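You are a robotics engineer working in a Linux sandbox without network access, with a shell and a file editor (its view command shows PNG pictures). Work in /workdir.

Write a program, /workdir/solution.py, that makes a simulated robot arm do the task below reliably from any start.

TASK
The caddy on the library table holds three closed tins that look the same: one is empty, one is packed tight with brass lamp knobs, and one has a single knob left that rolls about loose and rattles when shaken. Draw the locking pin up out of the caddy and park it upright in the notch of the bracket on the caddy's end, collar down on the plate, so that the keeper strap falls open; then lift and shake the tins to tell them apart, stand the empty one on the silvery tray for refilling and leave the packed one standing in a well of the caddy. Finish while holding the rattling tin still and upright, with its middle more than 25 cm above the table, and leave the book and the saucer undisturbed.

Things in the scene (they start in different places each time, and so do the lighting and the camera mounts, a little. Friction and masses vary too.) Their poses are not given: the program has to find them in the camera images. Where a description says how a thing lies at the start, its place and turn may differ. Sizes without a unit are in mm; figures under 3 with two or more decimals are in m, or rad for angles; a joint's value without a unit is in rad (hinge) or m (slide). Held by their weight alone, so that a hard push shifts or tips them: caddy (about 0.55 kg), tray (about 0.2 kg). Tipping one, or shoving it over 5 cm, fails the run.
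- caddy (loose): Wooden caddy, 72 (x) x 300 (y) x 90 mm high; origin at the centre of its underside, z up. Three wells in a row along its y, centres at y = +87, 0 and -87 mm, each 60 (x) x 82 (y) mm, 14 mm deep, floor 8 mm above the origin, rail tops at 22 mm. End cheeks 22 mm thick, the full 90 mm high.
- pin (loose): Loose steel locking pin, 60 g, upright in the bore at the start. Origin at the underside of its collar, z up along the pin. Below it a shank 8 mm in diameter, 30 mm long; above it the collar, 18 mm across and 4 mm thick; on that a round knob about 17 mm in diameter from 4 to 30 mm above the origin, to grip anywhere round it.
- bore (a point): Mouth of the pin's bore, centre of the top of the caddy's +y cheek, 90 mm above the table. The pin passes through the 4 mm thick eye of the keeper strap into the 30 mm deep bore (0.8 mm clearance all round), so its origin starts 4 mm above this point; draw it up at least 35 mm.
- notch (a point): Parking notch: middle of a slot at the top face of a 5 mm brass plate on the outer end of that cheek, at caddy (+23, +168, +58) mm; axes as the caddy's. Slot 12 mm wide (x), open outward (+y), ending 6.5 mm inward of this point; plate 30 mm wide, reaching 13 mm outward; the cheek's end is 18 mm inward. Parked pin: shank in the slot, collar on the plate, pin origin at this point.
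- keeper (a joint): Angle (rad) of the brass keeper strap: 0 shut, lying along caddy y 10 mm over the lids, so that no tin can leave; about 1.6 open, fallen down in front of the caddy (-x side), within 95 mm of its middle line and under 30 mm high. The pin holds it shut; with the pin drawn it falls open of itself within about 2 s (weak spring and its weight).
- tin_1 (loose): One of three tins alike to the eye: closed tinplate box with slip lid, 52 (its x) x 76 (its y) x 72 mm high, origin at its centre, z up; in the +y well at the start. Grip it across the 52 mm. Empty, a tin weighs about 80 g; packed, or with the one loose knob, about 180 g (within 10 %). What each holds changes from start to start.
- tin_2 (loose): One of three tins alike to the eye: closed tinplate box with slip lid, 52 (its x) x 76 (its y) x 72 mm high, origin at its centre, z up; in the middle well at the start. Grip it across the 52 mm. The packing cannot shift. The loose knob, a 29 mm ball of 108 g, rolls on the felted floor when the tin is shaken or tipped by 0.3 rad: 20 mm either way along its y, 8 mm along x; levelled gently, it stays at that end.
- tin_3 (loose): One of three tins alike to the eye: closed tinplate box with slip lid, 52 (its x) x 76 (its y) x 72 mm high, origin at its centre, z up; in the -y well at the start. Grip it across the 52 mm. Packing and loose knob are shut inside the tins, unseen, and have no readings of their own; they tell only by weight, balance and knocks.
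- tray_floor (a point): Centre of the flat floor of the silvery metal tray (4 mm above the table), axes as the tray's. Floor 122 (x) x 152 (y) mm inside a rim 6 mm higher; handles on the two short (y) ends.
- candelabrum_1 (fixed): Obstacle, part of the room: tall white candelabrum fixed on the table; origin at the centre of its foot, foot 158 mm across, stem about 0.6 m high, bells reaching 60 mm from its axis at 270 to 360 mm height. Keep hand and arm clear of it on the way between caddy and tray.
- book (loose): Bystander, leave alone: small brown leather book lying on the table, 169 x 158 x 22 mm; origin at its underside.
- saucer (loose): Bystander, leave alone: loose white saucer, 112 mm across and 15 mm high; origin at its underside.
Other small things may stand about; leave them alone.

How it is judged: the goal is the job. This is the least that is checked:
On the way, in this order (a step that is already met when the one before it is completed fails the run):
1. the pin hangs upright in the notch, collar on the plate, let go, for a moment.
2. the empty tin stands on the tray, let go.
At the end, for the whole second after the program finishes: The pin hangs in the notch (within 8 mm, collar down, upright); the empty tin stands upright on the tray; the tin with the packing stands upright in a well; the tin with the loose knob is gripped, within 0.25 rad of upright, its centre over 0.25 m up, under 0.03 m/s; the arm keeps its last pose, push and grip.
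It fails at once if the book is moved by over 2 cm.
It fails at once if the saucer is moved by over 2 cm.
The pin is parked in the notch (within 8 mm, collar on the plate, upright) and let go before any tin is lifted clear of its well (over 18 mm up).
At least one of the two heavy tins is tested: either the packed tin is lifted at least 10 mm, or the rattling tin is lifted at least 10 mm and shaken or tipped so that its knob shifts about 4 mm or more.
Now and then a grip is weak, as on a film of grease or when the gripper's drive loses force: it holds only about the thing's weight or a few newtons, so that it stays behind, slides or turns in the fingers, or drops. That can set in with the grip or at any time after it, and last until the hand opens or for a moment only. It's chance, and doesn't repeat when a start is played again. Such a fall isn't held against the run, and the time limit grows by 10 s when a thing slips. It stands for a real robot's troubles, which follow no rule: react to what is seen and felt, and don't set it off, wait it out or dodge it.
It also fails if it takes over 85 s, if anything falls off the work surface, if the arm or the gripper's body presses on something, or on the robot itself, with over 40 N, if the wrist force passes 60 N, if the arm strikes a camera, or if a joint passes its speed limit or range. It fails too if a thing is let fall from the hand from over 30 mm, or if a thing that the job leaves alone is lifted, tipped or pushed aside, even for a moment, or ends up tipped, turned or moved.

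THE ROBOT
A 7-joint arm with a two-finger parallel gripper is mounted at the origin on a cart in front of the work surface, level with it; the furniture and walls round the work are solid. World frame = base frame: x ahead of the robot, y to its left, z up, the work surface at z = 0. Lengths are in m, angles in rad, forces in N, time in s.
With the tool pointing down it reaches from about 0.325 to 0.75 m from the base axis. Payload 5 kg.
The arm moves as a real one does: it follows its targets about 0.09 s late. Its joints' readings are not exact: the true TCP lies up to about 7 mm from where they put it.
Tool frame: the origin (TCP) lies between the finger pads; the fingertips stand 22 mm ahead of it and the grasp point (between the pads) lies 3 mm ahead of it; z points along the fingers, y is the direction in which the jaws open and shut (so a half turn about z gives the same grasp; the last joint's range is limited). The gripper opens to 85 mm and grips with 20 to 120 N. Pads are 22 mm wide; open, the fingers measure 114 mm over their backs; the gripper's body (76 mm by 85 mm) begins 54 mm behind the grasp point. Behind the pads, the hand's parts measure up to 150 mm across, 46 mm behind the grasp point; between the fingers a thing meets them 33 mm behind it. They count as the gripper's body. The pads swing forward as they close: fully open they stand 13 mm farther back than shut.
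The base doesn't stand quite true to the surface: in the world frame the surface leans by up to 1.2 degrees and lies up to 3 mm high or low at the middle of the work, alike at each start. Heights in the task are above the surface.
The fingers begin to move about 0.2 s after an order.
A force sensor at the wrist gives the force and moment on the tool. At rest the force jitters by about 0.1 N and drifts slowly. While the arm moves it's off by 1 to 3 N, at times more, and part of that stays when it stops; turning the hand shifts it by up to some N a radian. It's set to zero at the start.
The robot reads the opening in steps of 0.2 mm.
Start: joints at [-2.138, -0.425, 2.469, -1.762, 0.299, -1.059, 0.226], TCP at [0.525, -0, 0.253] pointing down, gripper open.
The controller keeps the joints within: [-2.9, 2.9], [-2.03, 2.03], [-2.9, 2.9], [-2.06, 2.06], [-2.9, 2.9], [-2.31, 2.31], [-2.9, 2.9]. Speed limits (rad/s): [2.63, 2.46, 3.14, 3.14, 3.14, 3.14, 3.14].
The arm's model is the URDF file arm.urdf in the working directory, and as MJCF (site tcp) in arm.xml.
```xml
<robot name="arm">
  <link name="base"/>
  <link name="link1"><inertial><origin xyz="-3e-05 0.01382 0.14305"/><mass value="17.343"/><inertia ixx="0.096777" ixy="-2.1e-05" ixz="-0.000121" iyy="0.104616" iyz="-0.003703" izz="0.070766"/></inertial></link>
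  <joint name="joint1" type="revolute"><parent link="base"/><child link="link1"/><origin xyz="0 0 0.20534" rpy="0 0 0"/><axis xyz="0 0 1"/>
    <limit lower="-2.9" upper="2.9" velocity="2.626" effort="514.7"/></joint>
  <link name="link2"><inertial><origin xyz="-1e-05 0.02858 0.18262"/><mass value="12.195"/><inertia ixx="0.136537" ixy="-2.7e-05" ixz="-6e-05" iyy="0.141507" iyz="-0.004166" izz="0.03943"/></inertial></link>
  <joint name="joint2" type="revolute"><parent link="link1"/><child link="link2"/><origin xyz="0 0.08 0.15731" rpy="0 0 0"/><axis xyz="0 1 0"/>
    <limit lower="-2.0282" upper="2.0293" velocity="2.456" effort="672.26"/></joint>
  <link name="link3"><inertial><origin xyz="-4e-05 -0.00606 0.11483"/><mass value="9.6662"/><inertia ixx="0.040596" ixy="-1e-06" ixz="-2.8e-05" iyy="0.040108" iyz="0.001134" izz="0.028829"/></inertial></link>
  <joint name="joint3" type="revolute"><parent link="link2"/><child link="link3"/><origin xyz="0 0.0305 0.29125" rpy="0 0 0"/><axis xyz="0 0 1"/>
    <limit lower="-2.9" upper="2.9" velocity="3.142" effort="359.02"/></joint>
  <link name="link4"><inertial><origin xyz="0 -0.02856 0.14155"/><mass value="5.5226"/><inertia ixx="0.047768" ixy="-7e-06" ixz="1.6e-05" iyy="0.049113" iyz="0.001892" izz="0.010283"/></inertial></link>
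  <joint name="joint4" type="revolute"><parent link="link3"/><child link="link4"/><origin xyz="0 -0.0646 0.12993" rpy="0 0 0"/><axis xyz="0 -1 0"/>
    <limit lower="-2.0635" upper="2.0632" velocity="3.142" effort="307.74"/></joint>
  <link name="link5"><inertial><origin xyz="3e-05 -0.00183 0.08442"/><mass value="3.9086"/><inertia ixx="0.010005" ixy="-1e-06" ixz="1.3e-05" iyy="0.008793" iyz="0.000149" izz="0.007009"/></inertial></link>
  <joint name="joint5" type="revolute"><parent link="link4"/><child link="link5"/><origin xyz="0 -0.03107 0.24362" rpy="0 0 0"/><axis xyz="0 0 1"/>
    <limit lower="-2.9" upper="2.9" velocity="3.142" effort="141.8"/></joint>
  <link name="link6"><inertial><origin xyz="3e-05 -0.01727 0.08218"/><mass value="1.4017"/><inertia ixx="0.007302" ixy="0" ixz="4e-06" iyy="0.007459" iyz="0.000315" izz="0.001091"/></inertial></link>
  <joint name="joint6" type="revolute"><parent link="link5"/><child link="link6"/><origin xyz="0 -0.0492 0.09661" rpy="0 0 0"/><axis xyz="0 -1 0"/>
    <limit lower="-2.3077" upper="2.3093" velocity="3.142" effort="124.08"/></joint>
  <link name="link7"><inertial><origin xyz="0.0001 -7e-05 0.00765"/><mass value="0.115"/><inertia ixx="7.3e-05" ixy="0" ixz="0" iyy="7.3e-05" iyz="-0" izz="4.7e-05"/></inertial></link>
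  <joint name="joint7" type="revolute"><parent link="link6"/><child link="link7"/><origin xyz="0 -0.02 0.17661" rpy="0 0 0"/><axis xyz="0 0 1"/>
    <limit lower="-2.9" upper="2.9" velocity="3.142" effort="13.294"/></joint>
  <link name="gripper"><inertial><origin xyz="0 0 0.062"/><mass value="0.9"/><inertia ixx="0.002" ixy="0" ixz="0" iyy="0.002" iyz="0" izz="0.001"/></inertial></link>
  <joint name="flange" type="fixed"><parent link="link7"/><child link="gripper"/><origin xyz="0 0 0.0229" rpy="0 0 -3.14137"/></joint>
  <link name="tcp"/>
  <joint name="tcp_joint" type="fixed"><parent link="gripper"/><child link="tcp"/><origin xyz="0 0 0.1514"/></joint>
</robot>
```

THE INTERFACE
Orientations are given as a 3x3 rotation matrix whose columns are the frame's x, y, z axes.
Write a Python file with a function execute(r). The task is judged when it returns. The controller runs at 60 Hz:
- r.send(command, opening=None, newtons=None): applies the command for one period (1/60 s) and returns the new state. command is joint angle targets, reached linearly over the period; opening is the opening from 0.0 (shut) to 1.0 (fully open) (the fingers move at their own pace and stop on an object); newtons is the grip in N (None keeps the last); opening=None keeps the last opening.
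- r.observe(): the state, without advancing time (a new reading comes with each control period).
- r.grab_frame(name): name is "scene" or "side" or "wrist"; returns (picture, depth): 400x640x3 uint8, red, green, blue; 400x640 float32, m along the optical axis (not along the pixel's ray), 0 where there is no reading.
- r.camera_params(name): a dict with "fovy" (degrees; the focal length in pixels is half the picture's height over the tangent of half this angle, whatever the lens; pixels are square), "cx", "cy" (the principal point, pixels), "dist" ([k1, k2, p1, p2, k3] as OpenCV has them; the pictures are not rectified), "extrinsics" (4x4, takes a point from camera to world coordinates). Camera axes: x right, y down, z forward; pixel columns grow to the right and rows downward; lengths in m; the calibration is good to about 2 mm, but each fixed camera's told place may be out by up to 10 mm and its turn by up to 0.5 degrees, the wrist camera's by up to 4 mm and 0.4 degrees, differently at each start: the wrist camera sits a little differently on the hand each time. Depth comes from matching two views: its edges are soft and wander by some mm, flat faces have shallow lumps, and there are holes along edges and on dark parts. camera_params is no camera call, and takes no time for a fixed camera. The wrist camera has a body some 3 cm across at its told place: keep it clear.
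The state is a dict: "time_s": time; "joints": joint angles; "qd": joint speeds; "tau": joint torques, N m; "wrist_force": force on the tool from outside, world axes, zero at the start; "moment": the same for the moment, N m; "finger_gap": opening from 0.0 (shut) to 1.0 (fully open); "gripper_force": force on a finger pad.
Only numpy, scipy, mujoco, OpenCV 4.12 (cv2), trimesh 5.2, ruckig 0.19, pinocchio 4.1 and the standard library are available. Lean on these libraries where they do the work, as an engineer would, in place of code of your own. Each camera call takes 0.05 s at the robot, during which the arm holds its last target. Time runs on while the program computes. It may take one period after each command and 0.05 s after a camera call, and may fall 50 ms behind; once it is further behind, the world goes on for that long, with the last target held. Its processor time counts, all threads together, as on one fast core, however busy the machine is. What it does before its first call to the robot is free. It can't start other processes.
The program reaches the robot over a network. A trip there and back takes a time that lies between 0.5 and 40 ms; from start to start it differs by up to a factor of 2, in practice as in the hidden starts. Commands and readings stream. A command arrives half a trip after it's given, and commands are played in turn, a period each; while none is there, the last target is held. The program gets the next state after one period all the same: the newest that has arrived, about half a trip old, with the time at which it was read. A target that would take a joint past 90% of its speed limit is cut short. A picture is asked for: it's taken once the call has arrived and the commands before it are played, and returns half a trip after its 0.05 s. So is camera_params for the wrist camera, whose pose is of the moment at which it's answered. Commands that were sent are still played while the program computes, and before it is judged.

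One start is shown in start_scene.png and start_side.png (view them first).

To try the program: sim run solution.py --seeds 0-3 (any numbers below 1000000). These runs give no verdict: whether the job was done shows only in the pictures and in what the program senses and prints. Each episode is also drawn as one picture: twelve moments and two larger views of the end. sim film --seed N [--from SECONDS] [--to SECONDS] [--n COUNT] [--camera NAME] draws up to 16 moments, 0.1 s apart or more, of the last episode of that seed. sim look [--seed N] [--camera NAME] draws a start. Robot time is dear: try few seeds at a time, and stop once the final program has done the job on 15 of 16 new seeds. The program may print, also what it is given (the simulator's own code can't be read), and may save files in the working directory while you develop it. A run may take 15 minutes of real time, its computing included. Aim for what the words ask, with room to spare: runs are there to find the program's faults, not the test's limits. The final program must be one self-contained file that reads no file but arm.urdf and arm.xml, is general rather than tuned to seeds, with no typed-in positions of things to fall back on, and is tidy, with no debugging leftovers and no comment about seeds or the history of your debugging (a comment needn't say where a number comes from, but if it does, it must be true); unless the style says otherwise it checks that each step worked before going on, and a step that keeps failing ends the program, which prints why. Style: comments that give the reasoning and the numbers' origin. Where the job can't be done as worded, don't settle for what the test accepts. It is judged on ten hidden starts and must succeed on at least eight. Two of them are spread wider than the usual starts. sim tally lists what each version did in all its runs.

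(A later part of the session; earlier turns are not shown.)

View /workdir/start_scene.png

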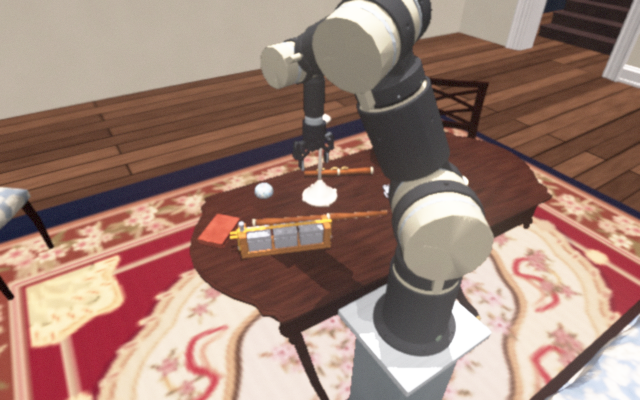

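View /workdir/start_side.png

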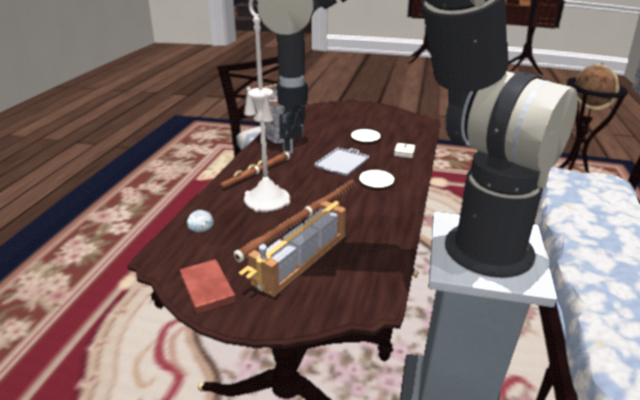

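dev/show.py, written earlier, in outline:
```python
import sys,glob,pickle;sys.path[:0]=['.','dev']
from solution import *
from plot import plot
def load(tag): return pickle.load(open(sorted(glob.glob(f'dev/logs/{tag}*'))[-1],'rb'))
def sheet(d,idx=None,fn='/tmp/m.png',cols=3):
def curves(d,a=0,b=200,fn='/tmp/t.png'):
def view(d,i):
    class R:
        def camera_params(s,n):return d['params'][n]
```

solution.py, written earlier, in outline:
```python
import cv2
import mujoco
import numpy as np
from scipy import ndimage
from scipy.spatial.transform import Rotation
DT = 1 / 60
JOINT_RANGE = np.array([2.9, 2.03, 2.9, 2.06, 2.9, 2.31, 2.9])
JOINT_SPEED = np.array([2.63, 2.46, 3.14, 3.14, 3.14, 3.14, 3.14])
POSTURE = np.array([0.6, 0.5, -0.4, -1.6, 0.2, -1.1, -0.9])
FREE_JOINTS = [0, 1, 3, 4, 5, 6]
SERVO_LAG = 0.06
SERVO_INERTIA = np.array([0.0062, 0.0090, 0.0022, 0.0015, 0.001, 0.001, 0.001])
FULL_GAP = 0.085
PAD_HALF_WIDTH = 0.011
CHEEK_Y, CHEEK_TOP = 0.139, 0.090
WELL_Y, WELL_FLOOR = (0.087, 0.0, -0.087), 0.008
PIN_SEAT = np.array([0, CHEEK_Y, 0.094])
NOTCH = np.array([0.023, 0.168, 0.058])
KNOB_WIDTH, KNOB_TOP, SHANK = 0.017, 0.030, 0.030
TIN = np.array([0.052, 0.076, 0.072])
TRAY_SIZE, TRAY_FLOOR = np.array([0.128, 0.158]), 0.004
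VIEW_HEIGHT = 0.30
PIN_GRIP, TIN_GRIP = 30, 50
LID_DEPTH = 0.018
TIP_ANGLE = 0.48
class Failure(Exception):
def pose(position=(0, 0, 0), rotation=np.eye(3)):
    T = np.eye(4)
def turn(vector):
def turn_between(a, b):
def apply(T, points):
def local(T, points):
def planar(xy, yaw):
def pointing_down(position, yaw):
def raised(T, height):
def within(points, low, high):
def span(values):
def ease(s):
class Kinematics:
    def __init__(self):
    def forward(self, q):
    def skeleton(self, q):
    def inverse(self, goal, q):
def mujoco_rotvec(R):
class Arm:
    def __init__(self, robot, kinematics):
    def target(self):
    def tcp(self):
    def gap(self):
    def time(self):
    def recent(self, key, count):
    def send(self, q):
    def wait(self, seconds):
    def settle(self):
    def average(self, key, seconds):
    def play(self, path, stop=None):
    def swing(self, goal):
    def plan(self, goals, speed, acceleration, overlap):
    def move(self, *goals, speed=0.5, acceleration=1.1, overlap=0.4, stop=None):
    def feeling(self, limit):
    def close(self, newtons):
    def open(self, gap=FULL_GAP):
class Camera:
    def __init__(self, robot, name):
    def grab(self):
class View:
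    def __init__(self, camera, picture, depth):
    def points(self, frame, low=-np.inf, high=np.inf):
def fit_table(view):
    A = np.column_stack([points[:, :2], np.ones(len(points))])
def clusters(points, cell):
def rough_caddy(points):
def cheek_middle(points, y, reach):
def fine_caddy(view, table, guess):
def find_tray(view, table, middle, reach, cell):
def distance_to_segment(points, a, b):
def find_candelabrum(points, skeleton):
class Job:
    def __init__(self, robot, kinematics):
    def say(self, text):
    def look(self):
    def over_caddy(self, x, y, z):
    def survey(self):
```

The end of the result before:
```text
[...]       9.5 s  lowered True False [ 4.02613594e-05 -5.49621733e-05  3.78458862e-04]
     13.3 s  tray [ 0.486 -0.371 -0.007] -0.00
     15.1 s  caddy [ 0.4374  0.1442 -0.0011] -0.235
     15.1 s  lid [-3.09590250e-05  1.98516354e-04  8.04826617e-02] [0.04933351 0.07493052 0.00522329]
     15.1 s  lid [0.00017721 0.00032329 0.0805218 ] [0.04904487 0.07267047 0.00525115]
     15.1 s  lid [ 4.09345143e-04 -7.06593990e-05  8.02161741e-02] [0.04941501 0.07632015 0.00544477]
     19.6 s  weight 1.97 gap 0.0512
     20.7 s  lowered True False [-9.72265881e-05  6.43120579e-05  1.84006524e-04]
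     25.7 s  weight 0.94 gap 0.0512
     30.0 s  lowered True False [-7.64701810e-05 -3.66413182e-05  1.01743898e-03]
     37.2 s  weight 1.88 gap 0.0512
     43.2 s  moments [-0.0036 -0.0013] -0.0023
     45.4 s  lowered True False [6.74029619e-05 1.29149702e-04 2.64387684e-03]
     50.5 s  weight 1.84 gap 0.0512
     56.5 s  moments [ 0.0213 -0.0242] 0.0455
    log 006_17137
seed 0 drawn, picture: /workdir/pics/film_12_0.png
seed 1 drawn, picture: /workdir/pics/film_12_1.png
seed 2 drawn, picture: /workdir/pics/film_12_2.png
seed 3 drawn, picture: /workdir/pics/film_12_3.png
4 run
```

```bash
cd /workdir; python dev/show.py 007 4 8.5; cp /tmp/t.png /tmp/t2.png; cp /tmp/m.png /tmp/m2.png;  python dev/show.py 004 14 50; python - <<'E'
import sys;sys.path[:0]=['.','dev']
from show import *
K=Kinematics()
for tag in ('004','005','006'):
    L=load(tag)['log'];F=np.array([l[1]['wrist_force'] for l in L]);n=np.linalg.norm(F,axis=1)
    l,c=ndimage.label(n>6);print([(round(L[np.where(l==i)[0][0]][1]['time_s'],1),F[l==i][n[l==i].argmax()].round().tolist()) for i in range(1,c+1)])
i=np.argmax(n)
for l in L[i-16:i+16]:print(round(l[1]['time_s'],3),(K.forward(l[0])[2,3]*1e3).round(2),(K.forward(l[1]['joints'])[2,3]*1e3).round(2),l[1]['wrist_force'].round(1),l[1]['gripper_force'])
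E
```

View /tmp/t2.png

View /tmp/t.png

View /tmp/m.png

```text
[(5.2, [-2.0, -1.0, 7.0]), (5.4, [-2.0, -1.0, 6.0]), (5.4, [-2.0, -1.0, 6.0]), (5.5, [-2.0, -1.0, 6.0]), (8.6, [-4.0, 2.0, 33.0]), (17.4, [-9.0, 4.0, 42.0]), (20.2, [-12.0, 3.0, 54.0]), (23.4, [-8.0, 4.0, 42.0]), (26.3, [-12.0, 6.0, 65.0]), (29.4, [-4.0, 3.0, 42.0]), (35.3, [1.0, 8.0, 41.0]), (40.8, [-3.0, 1.0, 37.0])]
[(5.3, [-0.0, 1.0, 7.0]), (9.6, [-2.0, 1.0, 22.0]), (18.5, [-4.0, 2.0, 28.0]), (25.1, [1.0, 4.0, 32.0]), (30.6, [-3.0, 2.0, 30.0]), (40.8, [-10.0, 6.0, 67.0]), (43.9, [-8.0, -3.0, 37.0]), (47.0, [-0.0, -6.0, -3.0])]
[(5.2, [-0.0, 1.0, 7.0]), (9.5, [-2.0, 2.0, 24.0]), (17.8, [-7.0, 4.0, 38.0]), (20.7, [-12.0, 5.0, 61.0]), (23.9, [-6.0, 3.0, 34.0]), (30.0, [1.0, 7.0, 38.0]), (35.4, [-6.0, 2.0, 37.0]), (35.5, [-1.0, 0.0, 7.0]), (45.4, [-8.0, 3.0, 41.0]), (48.7, [-9.0, -2.0, 38.0]), (54.4, [2.0, 6.0, -5.0])]
20.467 62.75 63.71 [-0.3 -0.  -1.8] 52.278030663728714
20.483 62.63 63.57 [-0.5 -0.1 -1.7] 52.27796584367752
20.5 62.5 63.43 [-0.4  0.1 -1.8] 52.27831944823265
20.517 62.37 63.29 [-0.4 -0.  -1.7] 52.27838605642319
20.533 62.24 63.12 [-0.4  0.1 -1.8] 52.278384268283844
20.55 62.11 62.96 [-0.2 -0.1 -1.7] 52.27860018610954
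20.567 61.97 62.79 [-0.1 -0.  -1.7] 52.27842718362808
20.583 61.83 62.63 [-0.1  0.  -1.7] 52.2784186899662
20.6 61.7 62.45 [-0.3 -0.1 -1.7] 52.27889746427536
20.617 61.56 62.28 [-0.2  0.1 -2. ] 52.27898061275482
20.633 61.42 62.11 [-0.2  0.  -2.1] 52.27881610393524
20.65 61.28 61.95 [-0.4 -0.1 -1.8] 52.27884963154793
20.667 61.14 61.78 [-0.4 -0.3 -1.8] 52.27845534682274
20.683 61.0 61.61 [-0.4 -0.2 -1.9] 52.279108464717865
20.7 60.86 61.51 [-6.9  1.1 26.3] 54.78983245790005
20.717 61.51 61.44 [-9.7  2.7 45.8] 56.838383898139
20.733 61.51 61.41 [-12.2   5.2  60.7] 58.42641457915306
20.75 61.51 61.43 [-14.8   6.4  59.4] 58.59243459999561
20.767 61.51 61.45 [-10.3   4.3  45.3] 57.37840712070465
20.783 61.51 61.48 [-7.8  3.3 35.3] 56.270679607987404
20.8 61.51 61.5 [-6.5  2.2 26.1] 55.27719743549824
20.817 61.51 61.53 [-5.3  1.3 18.3] 54.43696618080139
20.833 61.51 61.54 [-3.5  0.1 11.6] 53.77115160226822
20.85 61.51 61.55 [-3.1 -0.1  9.7] 53.52893829345703
20.867 61.51 61.55 [-2.9 -0.1 10.2] 53.48634034395218
20.883 61.51 61.53 [-3.   0.1  9.6] 53.50248098373413
20.9 61.51 61.55 [-3.  -0.3  9.7] 53.49185809493065
20.917 61.51 61.5 [-0.4  0.2  0. ] 0.0
20.933 61.51 61.51 [-0.3 -0.1  0.3] 0.0
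20.95 61.51 61.51 [-0.2  0.   0.3] 0.0
20.967 61.51 61.49 [-0.4  0.2 -0.1] 0.0
20.983 61.51 61.51 [-0.2  0.1  0.2] 0.0
```

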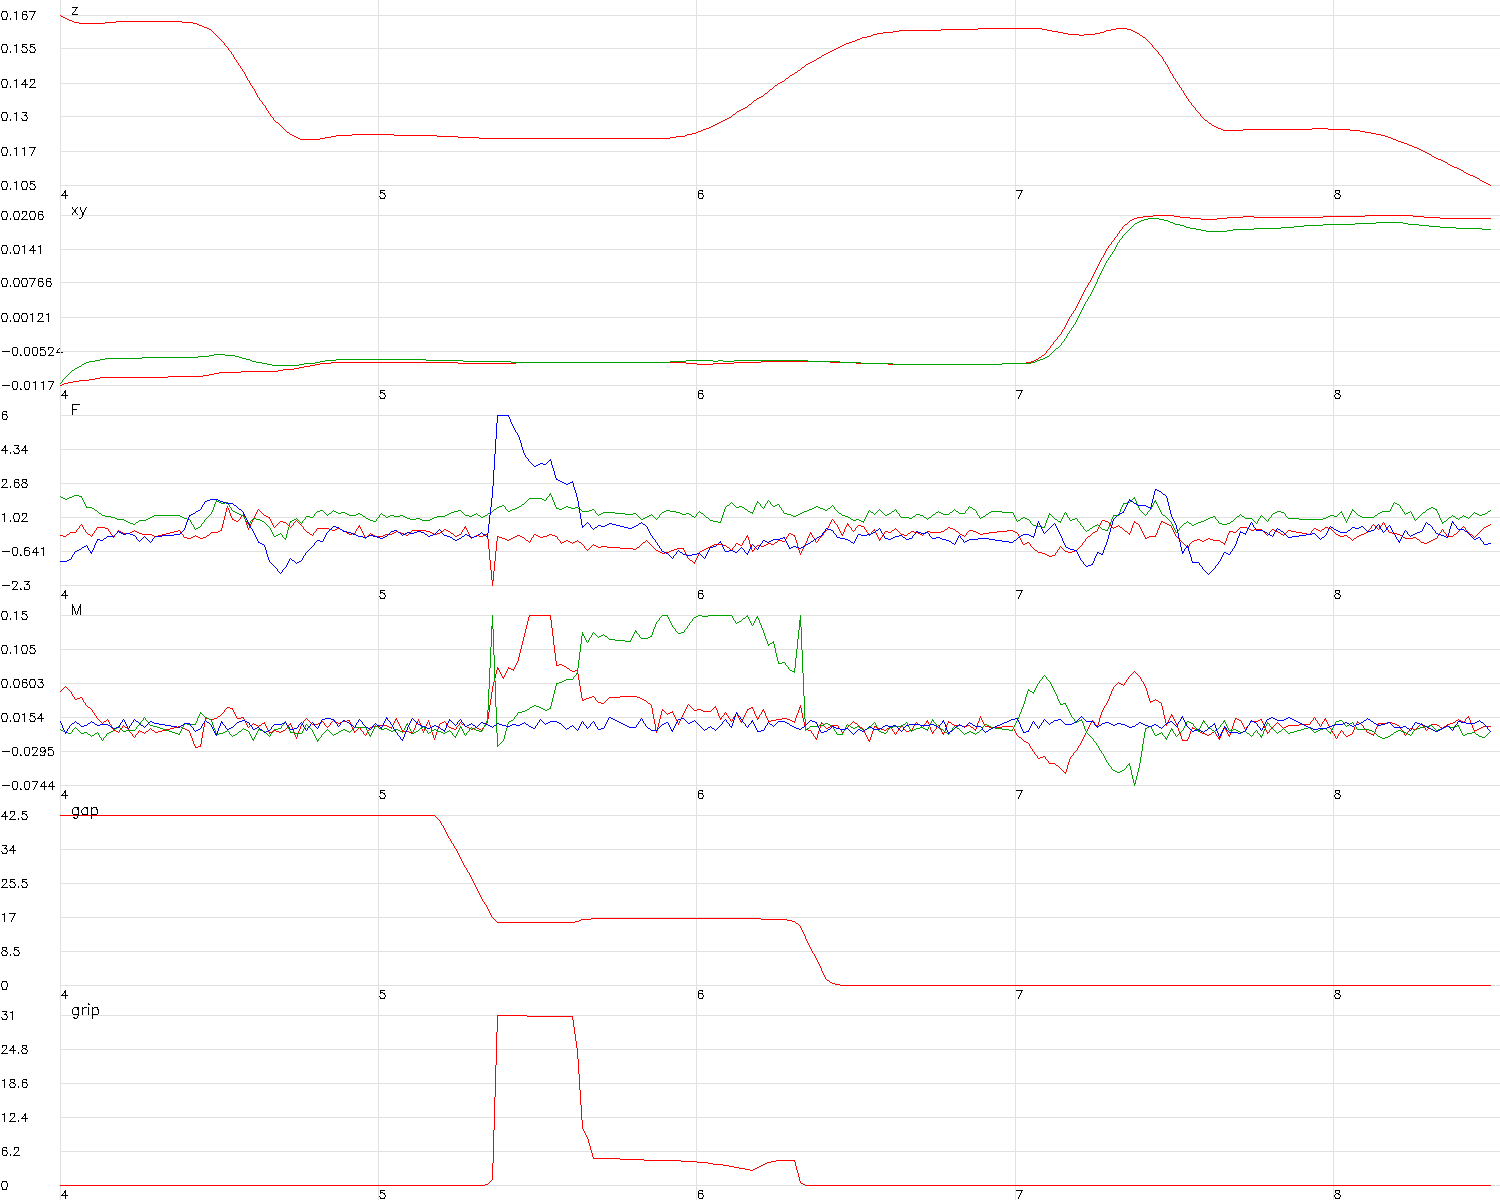

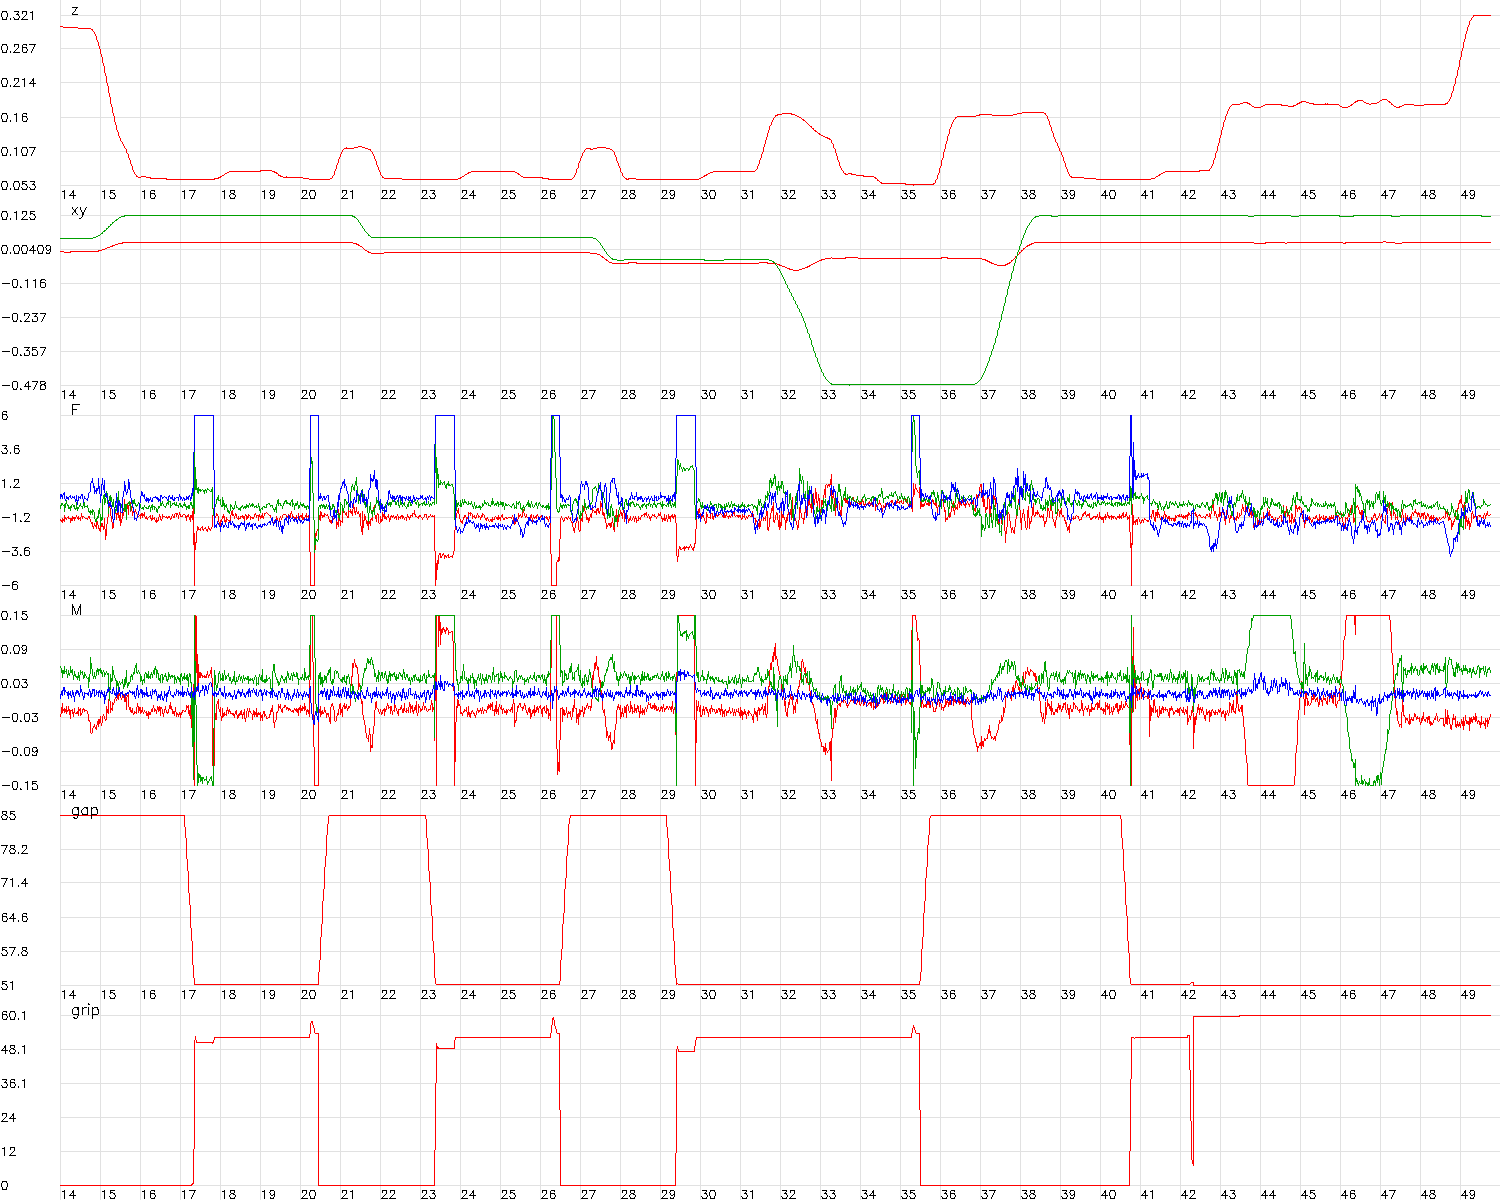

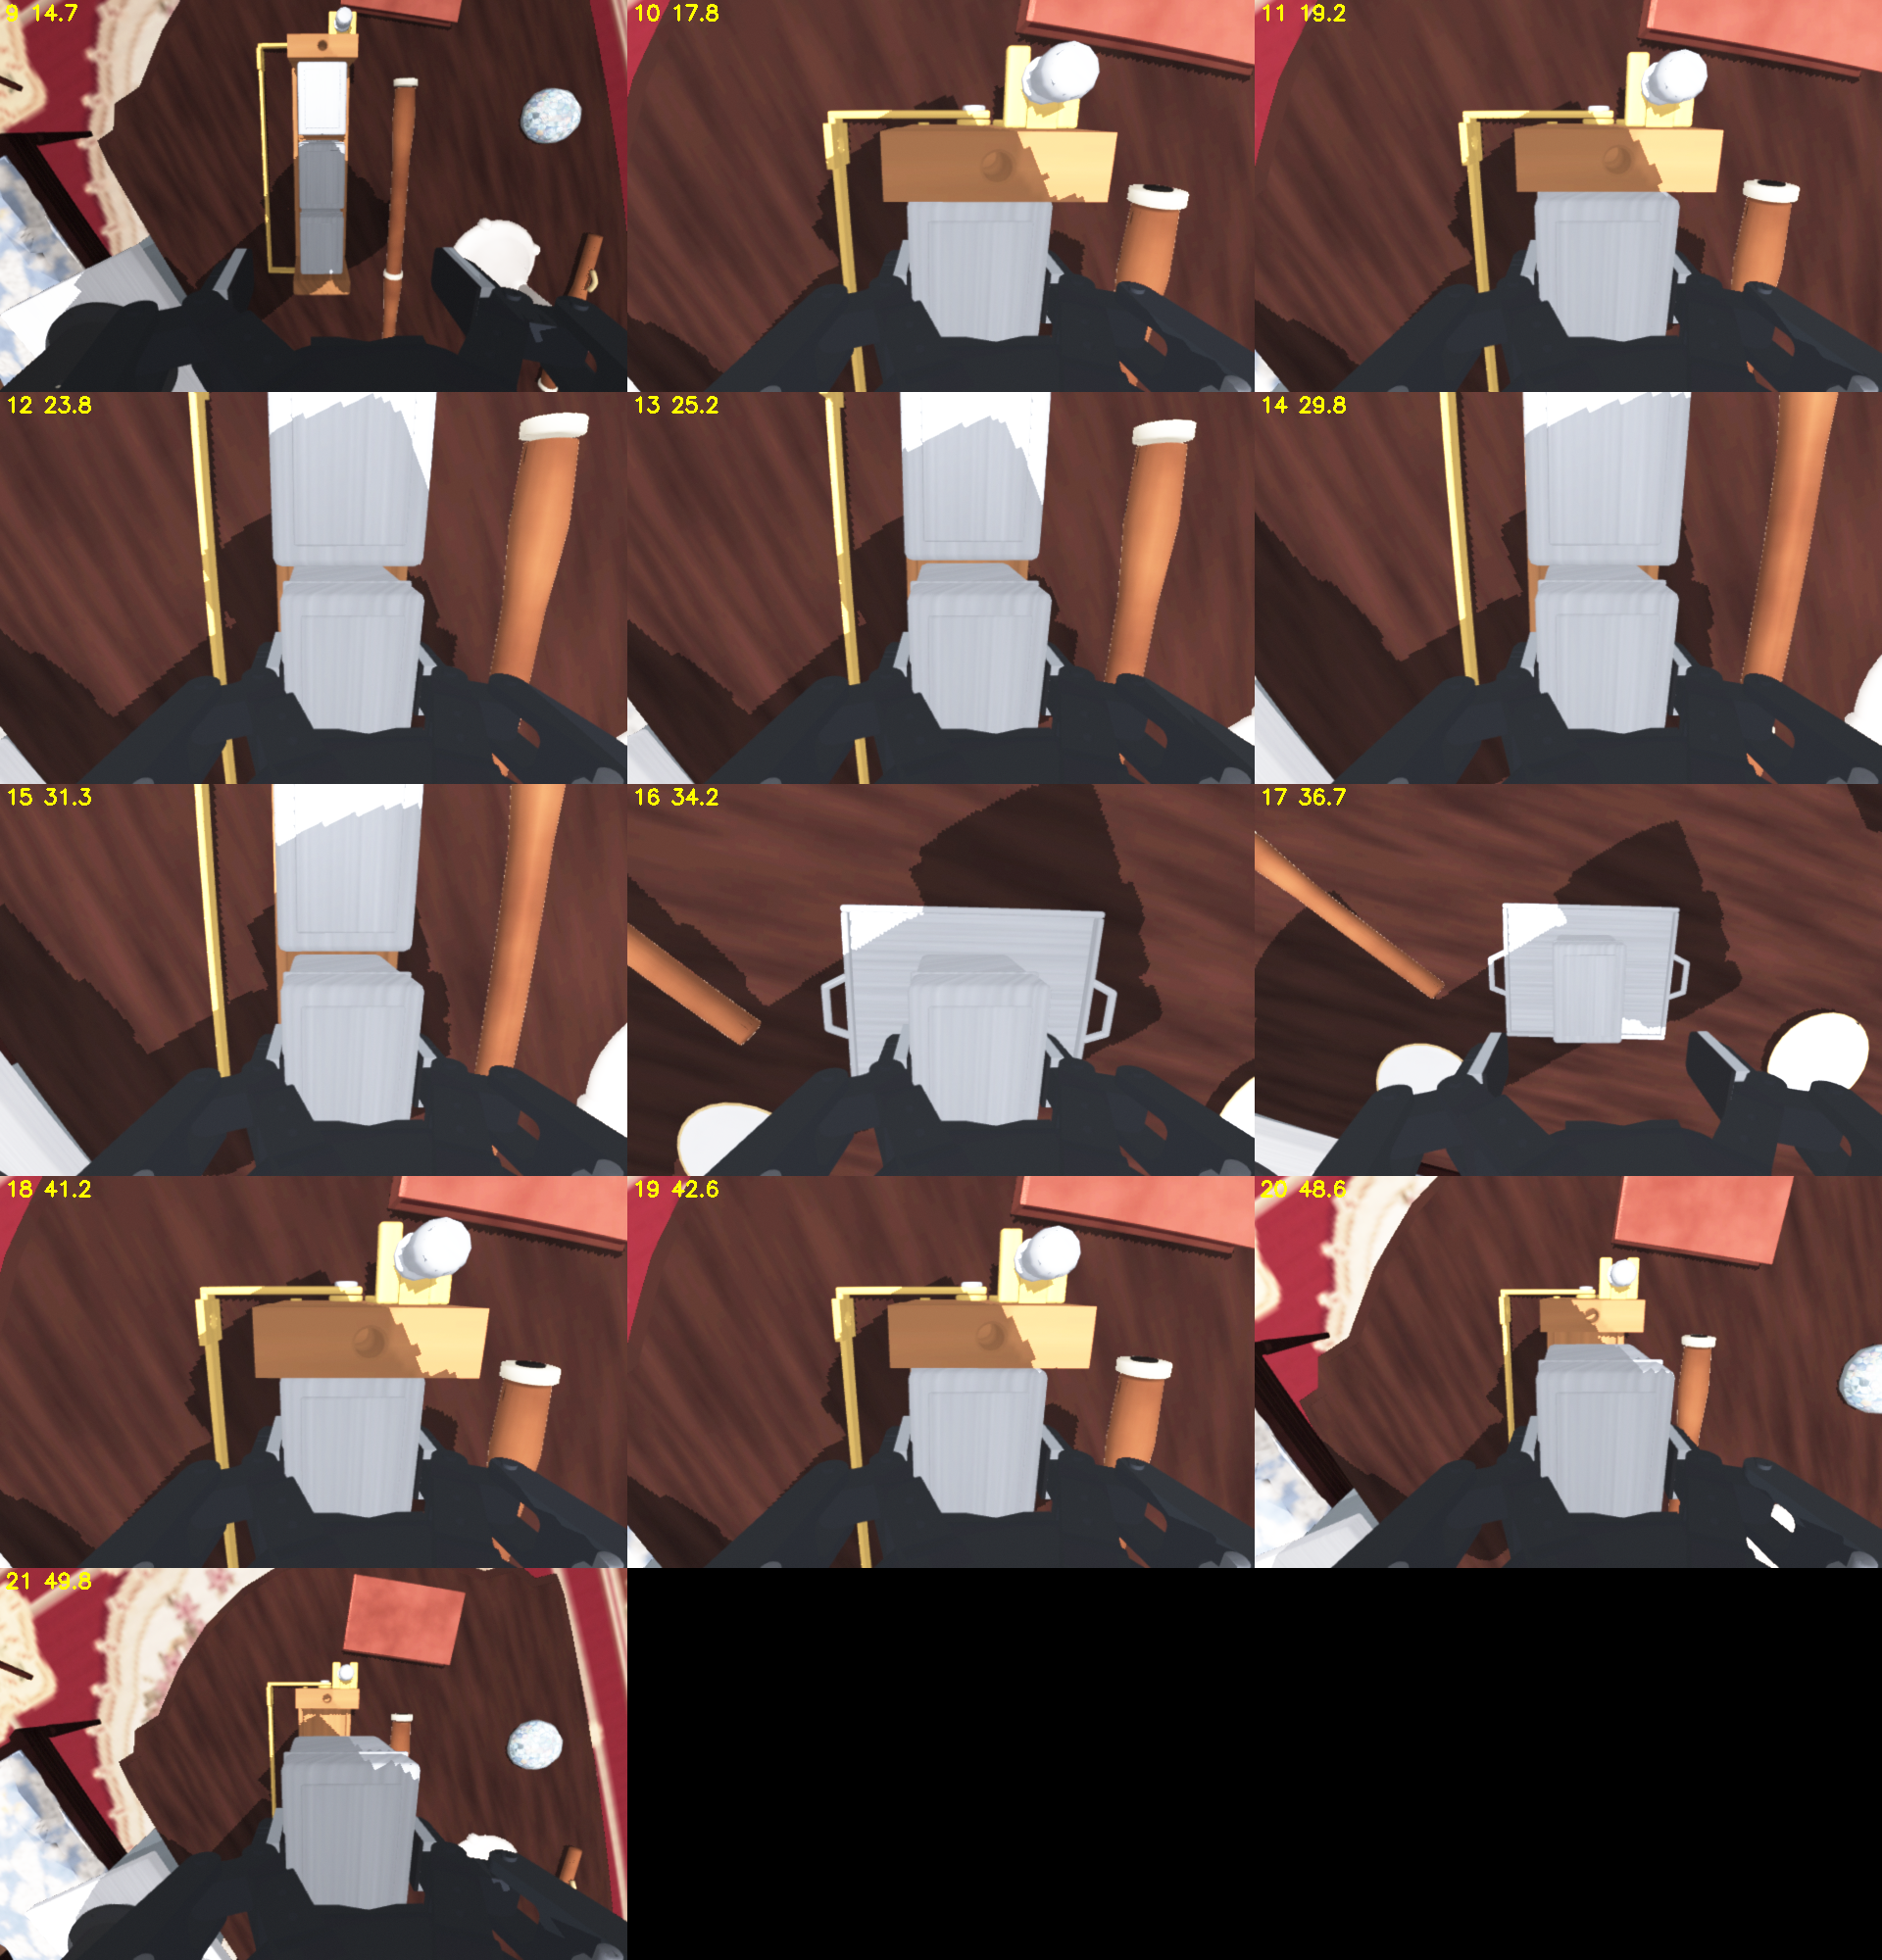

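```bash
cd /workdir; cat > dev/v7.py <<'E'
import sys,time;sys.path[:0]=['.','dev']
from show import *
def grid(v,c,frame):
    T=(np.linalg.inv(frame)@v.pose).astype(np.float32)
    return cv2.transform(v.rays*v.depth[...,None],T[:3])
def find_faces(v,table,dbg=None):
    G=grid(v,None,table)
    valid=(v.depth>0.06).astype(np.float32)
    S=cv2.blur(G*valid[...,None],(3,3))/np.maximum(cv2.blur(valid,(3,3)),1e-3)[...,None]
    N=np.cross(cv2.Sobel(S,-1,0,1,ksize=5),cv2.Sobel(S,-1,1,0,ksize=5))
    flat=N[...,2]>0.8*np.linalg.norm(N,axis=2)
    grey=(v.picture[...,2]>65)&(v.picture[...,2]>0.75*v.picture[...,0])
    mask=(flat&grey&(S[...,2]>.04)&(S[...,2]<.19)).astype(np.uint8)
    mask=cv2.morphologyEx(mask,cv2.MORPH_OPEN,np.ones((5,5),np.uint8))
    n,lab,st,_=cv2.connectedComponentsWithStats(mask,connectivity=4)
    out=[]
    for i in np.flatnonzero(st[1:,4]>500)+1:
        m=(lab==i);P=S[m];c=P.mean(0);nrm=np.linalg.eigh(np.cov(P.T))[1][:,0];nrm*=np.sign(nrm[2])
        F=pose(c,Rotation.align_vectors(nrm,[0,0,1])[0].as_matrix())
        Q=local(F,S[cv2.dilate(m.astype(np.uint8),np.ones((7,7),np.uint8))>0]);Q=Q[abs(Q[:,2])<.003]
        a=np.radians(cv2.minAreaRect(Q[:,:2].astype(np.float32))[2])
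        F=F@planar((0,0),a);mid,size=span(local(planar((0,0),a),Q))
        F=F@planar(mid,0)
        if size[0]>size[1]:F=F@planar((0,0),np.pi/2)
        out.append((table@F,np.sort(size[:2])))
    if dbg is not None:dbg.append(np.where(mask[...,None]>0,v.picture//2+np.uint8([0,120,0]),v.picture)[...,::-1])
    return out
np.set_printoptions(precision=4,suppress=True,linewidth=170)
dbg=[]
for tag in ('004','005','006'):
    d=load(tag)
    for i,f in enumerate(d['frames']):
        if i<9:continue
        v,tcp=view(d,i);v.rays=Camera(type('R',(),{'camera_params':lambda s,n:d['params'][n]})(),'wrist').rays
        if f[2]['finger_gap']>.9:
            t=time.time();o=find_faces(v,fit_table(v),dbg);print(tag,i,time.time()-t)
            for F,s in o:print('   ',F[:3,3],F[:3,2],round(np.arctan(F[1,0]/F[0,0]),3),s)
        else:
            P=v.points(tcp,[-.06,-.018,-.034],[.07,.018,.04]);c=P[abs(P[:,0]-.005)<.02];b,a=np.polyfit(c[:,0],c[:,2],1)
            on=P[(abs(P[:,2]-a-b*P[:,0])<.003)&(P[:,0]<.046)];W=v.points(tcp,[.012,-.04,a-.002],[.03,.04,a+.004])
            print(tag,i,'held z %.4f slope %.3f res %.4f xmin %.4f edge %.4f'%(a,b,np.std(c[:,2]-a-b*c[:,0]),on[:,0].min(),np.percentile(on[:,0],99)),np.array(span(W[:,1])))
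cv2.imwrite('/tmp/m.png',np.vstack([np.hstack(dbg[:2]),np.hstack(dbg[2:4])]))
E
OMP_NUM_THREADS=1 python dev/v7.py
cat > dev/reach.py <<'E'
import sys;sys.path[:0]=['.']
from solution import *
import solution
K=Kinematics();np.set_printoptions(precision=2,suppress=True,linewidth=170)
solution.JOINT_RANGE=solution.JOINT_RANGE+1
for q3 in (-.4,-.6,-.8):
  for xy,yaw in (((.42,.06),-.45),((.38,.04),-.6),((.35,.06),-.3),((.38,.12),0.1),((.58,.36),-.5)):
    q=POSTURE.copy();q[2]=q3;Q=[]
    q=K.inverse(pointing_down([*xy,.058],yaw+np.pi/2),q);Q.append(q)
    for a in np.r_[np.linspace(0,.45,8),np.linspace(.45,-.45,15)]:
        q=K.inverse(pointing_down([*xy,.128],yaw+np.pi/2)@pose(rotation=turn([0,a,0]))@pose([0,0,-.014]),q);Q.append(q)
    Q=np.array(Q);print(q3,xy,Q.min(0),Q.max(0))
E
python dev/reach.py
```

View /tmp/m.png

```text
004 9 0.027739763259887695
    [0.5075 0.2181 0.081 ] [ 0.0006 -0.0101  0.9999] -0.413 [0.0474 0.0727]
    [0.7834 0.0719 0.0404] [ 0.005  -0.0318  0.9995] -1.483 [0.034 0.034]
    [0.4712 0.1405 0.0807] [ 0.0004 -0.0015  1.    ] -0.438 [0.0472 0.0719]
    [0.433  0.0588 0.0799] [ 0.0004 -0.013   0.9999] -0.451 [0.0475 0.08  ]
004 10 held z -0.0205 slope 0.013 res 0.0010 xmin -0.0204 edge 0.0367 [0.0006 0.0505]
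004 11 held z -0.0205 slope 0.011 res 0.0010 xmin -0.0202 edge 0.0371 [0.0006 0.0506]
004 12 held z -0.0201 slope 0.012 res 0.0011 xmin -0.0202 edge 0.0357 [0.0005 0.0506]
004 13 held z -0.0200 slope 0.011 res 0.0010 xmin -0.0207 edge 0.0357 [0.0005 0.0505]
004 14 held z -0.0196 slope 0.010 res 0.0010 xmin -0.0212 edge 0.0360 [0.0006 0.0505]
004 15 held z -0.0196 slope 0.013 res 0.0011 xmin -0.0208 edge 0.0361 [0.0006 0.0505]
004 16 held z -0.0196 slope 0.014 res 0.0011 xmin -0.0216 edge 0.0360 [0.0008 0.0505]
004 17 0.0232999324798584
    [ 0.4514 -0.3796  0.0717] [ 0.0057 -0.013   0.9999] -1.309 [0.0491 0.0728]
004 18 held z -0.0205 slope 0.012 res 0.0011 xmin -0.0202 edge 0.0367 [0.0007 0.0505]
004 19 held z -0.0155 slope 0.015 res 0.0012 xmin -0.0245 edge 0.0455 [0.0007 0.0505]
004 20 held z -0.0155 slope 0.016 res 0.0013 xmin -0.0244 edge 0.0368 [0.0006 0.0503]
004 21 held z -0.0155 slope 0.015 res 0.0012 xmin -0.0240 edge 0.0369 [0.0006 0.0504]
005 9 0.025091171264648438
    [0.4725 0.2661 0.0792] [-0.01   -0.0029  0.9999] -0.311 [0.0475 0.0714]
    [0.4464 0.1843 0.0785] [-0.0079  0.0025  1.    ] -0.344 [0.0475 0.0722]
    [0.419  0.0978 0.0777] [-0.009  -0.012   0.9999] -0.331 [0.0475 0.08  ]
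005 10 held z -0.0212 slope 0.013 res 0.0011 xmin -0.0192 edge 0.0357 [-0.0001  0.0507]
005 11 held z -0.0211 slope 0.010 res 0.0009 xmin -0.0197 edge 0.0355 [-0.0002  0.0505]
005 12 held z -0.0211 slope 0.012 res 0.0010 xmin -0.0192 edge 0.0352 [-0.0001  0.0504]
005 13 0.021843671798706055
    [ 0.4951 -0.4344  0.0694] [ 0.0002 -0.0014  1.    ] -1.059 [0.0491 0.0737]
005 14 held z -0.0208 slope 0.011 res 0.0010 xmin -0.0190 edge 0.0340 [-0.0002  0.0506]
005 15 held z -0.0208 slope 0.012 res 0.0010 xmin -0.0191 edge 0.0340 [-0.0001  0.0507]
005 16 held z -0.0208 slope 0.011 res 0.0010 xmin -0.0191 edge 0.0341 [-0.0002  0.0505]
005 17 held z -0.0205 slope 0.013 res 0.0011 xmin -0.0202 edge 0.0349 [-0.0001  0.0505]
005 18 held z -0.0204 slope 0.011 res 0.0010 xmin -0.0194 edge 0.0349 [-0.0002  0.0507]
005 19 held z -0.0204 slope 0.012 res 0.0010 xmin -0.0200 edge 0.0349 [-0.0001  0.0507]
005 20 held z -0.0205 slope 0.014 res 0.0011 xmin -0.0193 edge 0.0350 [-0.0001  0.0505]
006 9 0.022826671600341797
    [0.4573 0.229  0.0804] [-0.0009 -0.0036  1.    ] -0.24 [0.0478 0.073 ]
    [0.4376 0.1448 0.0801] [-0.0017 -0.0015  1.    ] -0.246 [0.047  0.0715]
    [0.7832 0.0741 0.0406] [-0.031  -0.0247  0.9992] -0.237 [0.0326 0.0351]
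    [0.4167 0.0564 0.0794] [ 0.0003 -0.0169  0.9999] -0.244 [0.0475 0.0807]
006 10 held z -0.0214 slope 0.011 res 0.0010 xmin -0.0165 edge 0.0383 [-0.0005  0.051 ]
006 11 held z -0.0214 slope 0.012 res 0.0010 xmin -0.0164 edge 0.0383 [-0.0006  0.0509]
006 12 held z -0.0210 slope 0.011 res 0.0010 xmin -0.0172 edge 0.0380 [-0.0005  0.0509]
006 13 held z -0.0209 slope 0.011 res 0.0010 xmin -0.0173 edge 0.0380 [-0.0005  0.051 ]
006 14 held z -0.0209 slope 0.012 res 0.0010 xmin -0.0168 edge 0.0380 [-0.0005  0.0509]
006 15 0.020912647247314453
    [ 0.4867 -0.3714  0.0721] [ 0.0054 -0.0103  0.9999] 1.544 [0.0491 0.0727]
006 16 held z -0.0216 slope 0.010 res 0.0010 xmin -0.0166 edge 0.0380 [-0.0005  0.0508]
006 17 held z -0.0190 slope 0.012 res 0.0010 xmin -0.0188 edge 0.0455 [-0.0005  0.0509]
006 18 held z -0.0190 slope 0.014 res 0.0011 xmin -0.0181 edge 0.0382 [-0.0006  0.0508]
006 19 held z -0.0204 slope 0.012 res 0.0010 xmin -0.0175 edge 0.0386 [-0.0006  0.0508]
006 20 held z -0.0204 slope 0.012 res 0.0010 xmin -0.0175 edge 0.0386 [-0.0005  0.051 ]
006 21 held z -0.0204 slope 0.010 res 0.0010 xmin -0.0177 edge 0.0386 [-0.0006  0.0508]
006 22 held z -0.0204 slope 0.011 res 0.0010 xmin -0.0177 edge 0.0387 [-0.0005  0.0509]
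-0.4 (0.42, 0.06) [ 0.15  0.56 -0.4  -1.89  0.02 -1.16 -2.  ] [ 0.73  0.88 -0.4  -1.5   0.95 -0.64 -0.72]
-0.4 (0.38, 0.04) [ 0.1   0.47 -0.4  -2.04  0.05 -1.14 -2.01] [ 0.7   0.83 -0.4  -1.6   1.   -0.57 -0.63]
-0.4 (0.35, 0.06) [ 0.12  0.46 -0.4  -2.02 -0.04 -0.99 -2.2 ] [ 0.88  0.74 -0.4  -1.79  0.92 -0.53 -0.71]
-0.4 (0.38, 0.12) [ 0.28  0.57 -0.4  -1.87 -0.12 -1.02 -2.28] [ 1.04  0.77 -0.4  -1.78  0.83 -0.6  -0.88]
Traceback (most recent call last):
  File "/workdir/dev/reach.py", line 11, in <module>
    q=K.inverse(pointing_down([*xy,.128],yaw+np.pi/2)@pose(rotation=turn([0,a,0]))@pose([0,0,-.014]),q);Q.append(q)
  File "/workdir/solution.py", line 125, in inverse
    raise Failure(f"the pose at {goal[:3, 3].round(3)} is out of reach")
solution.Failure: the pose at [0.58 0.36 0.14] is out of reach
```

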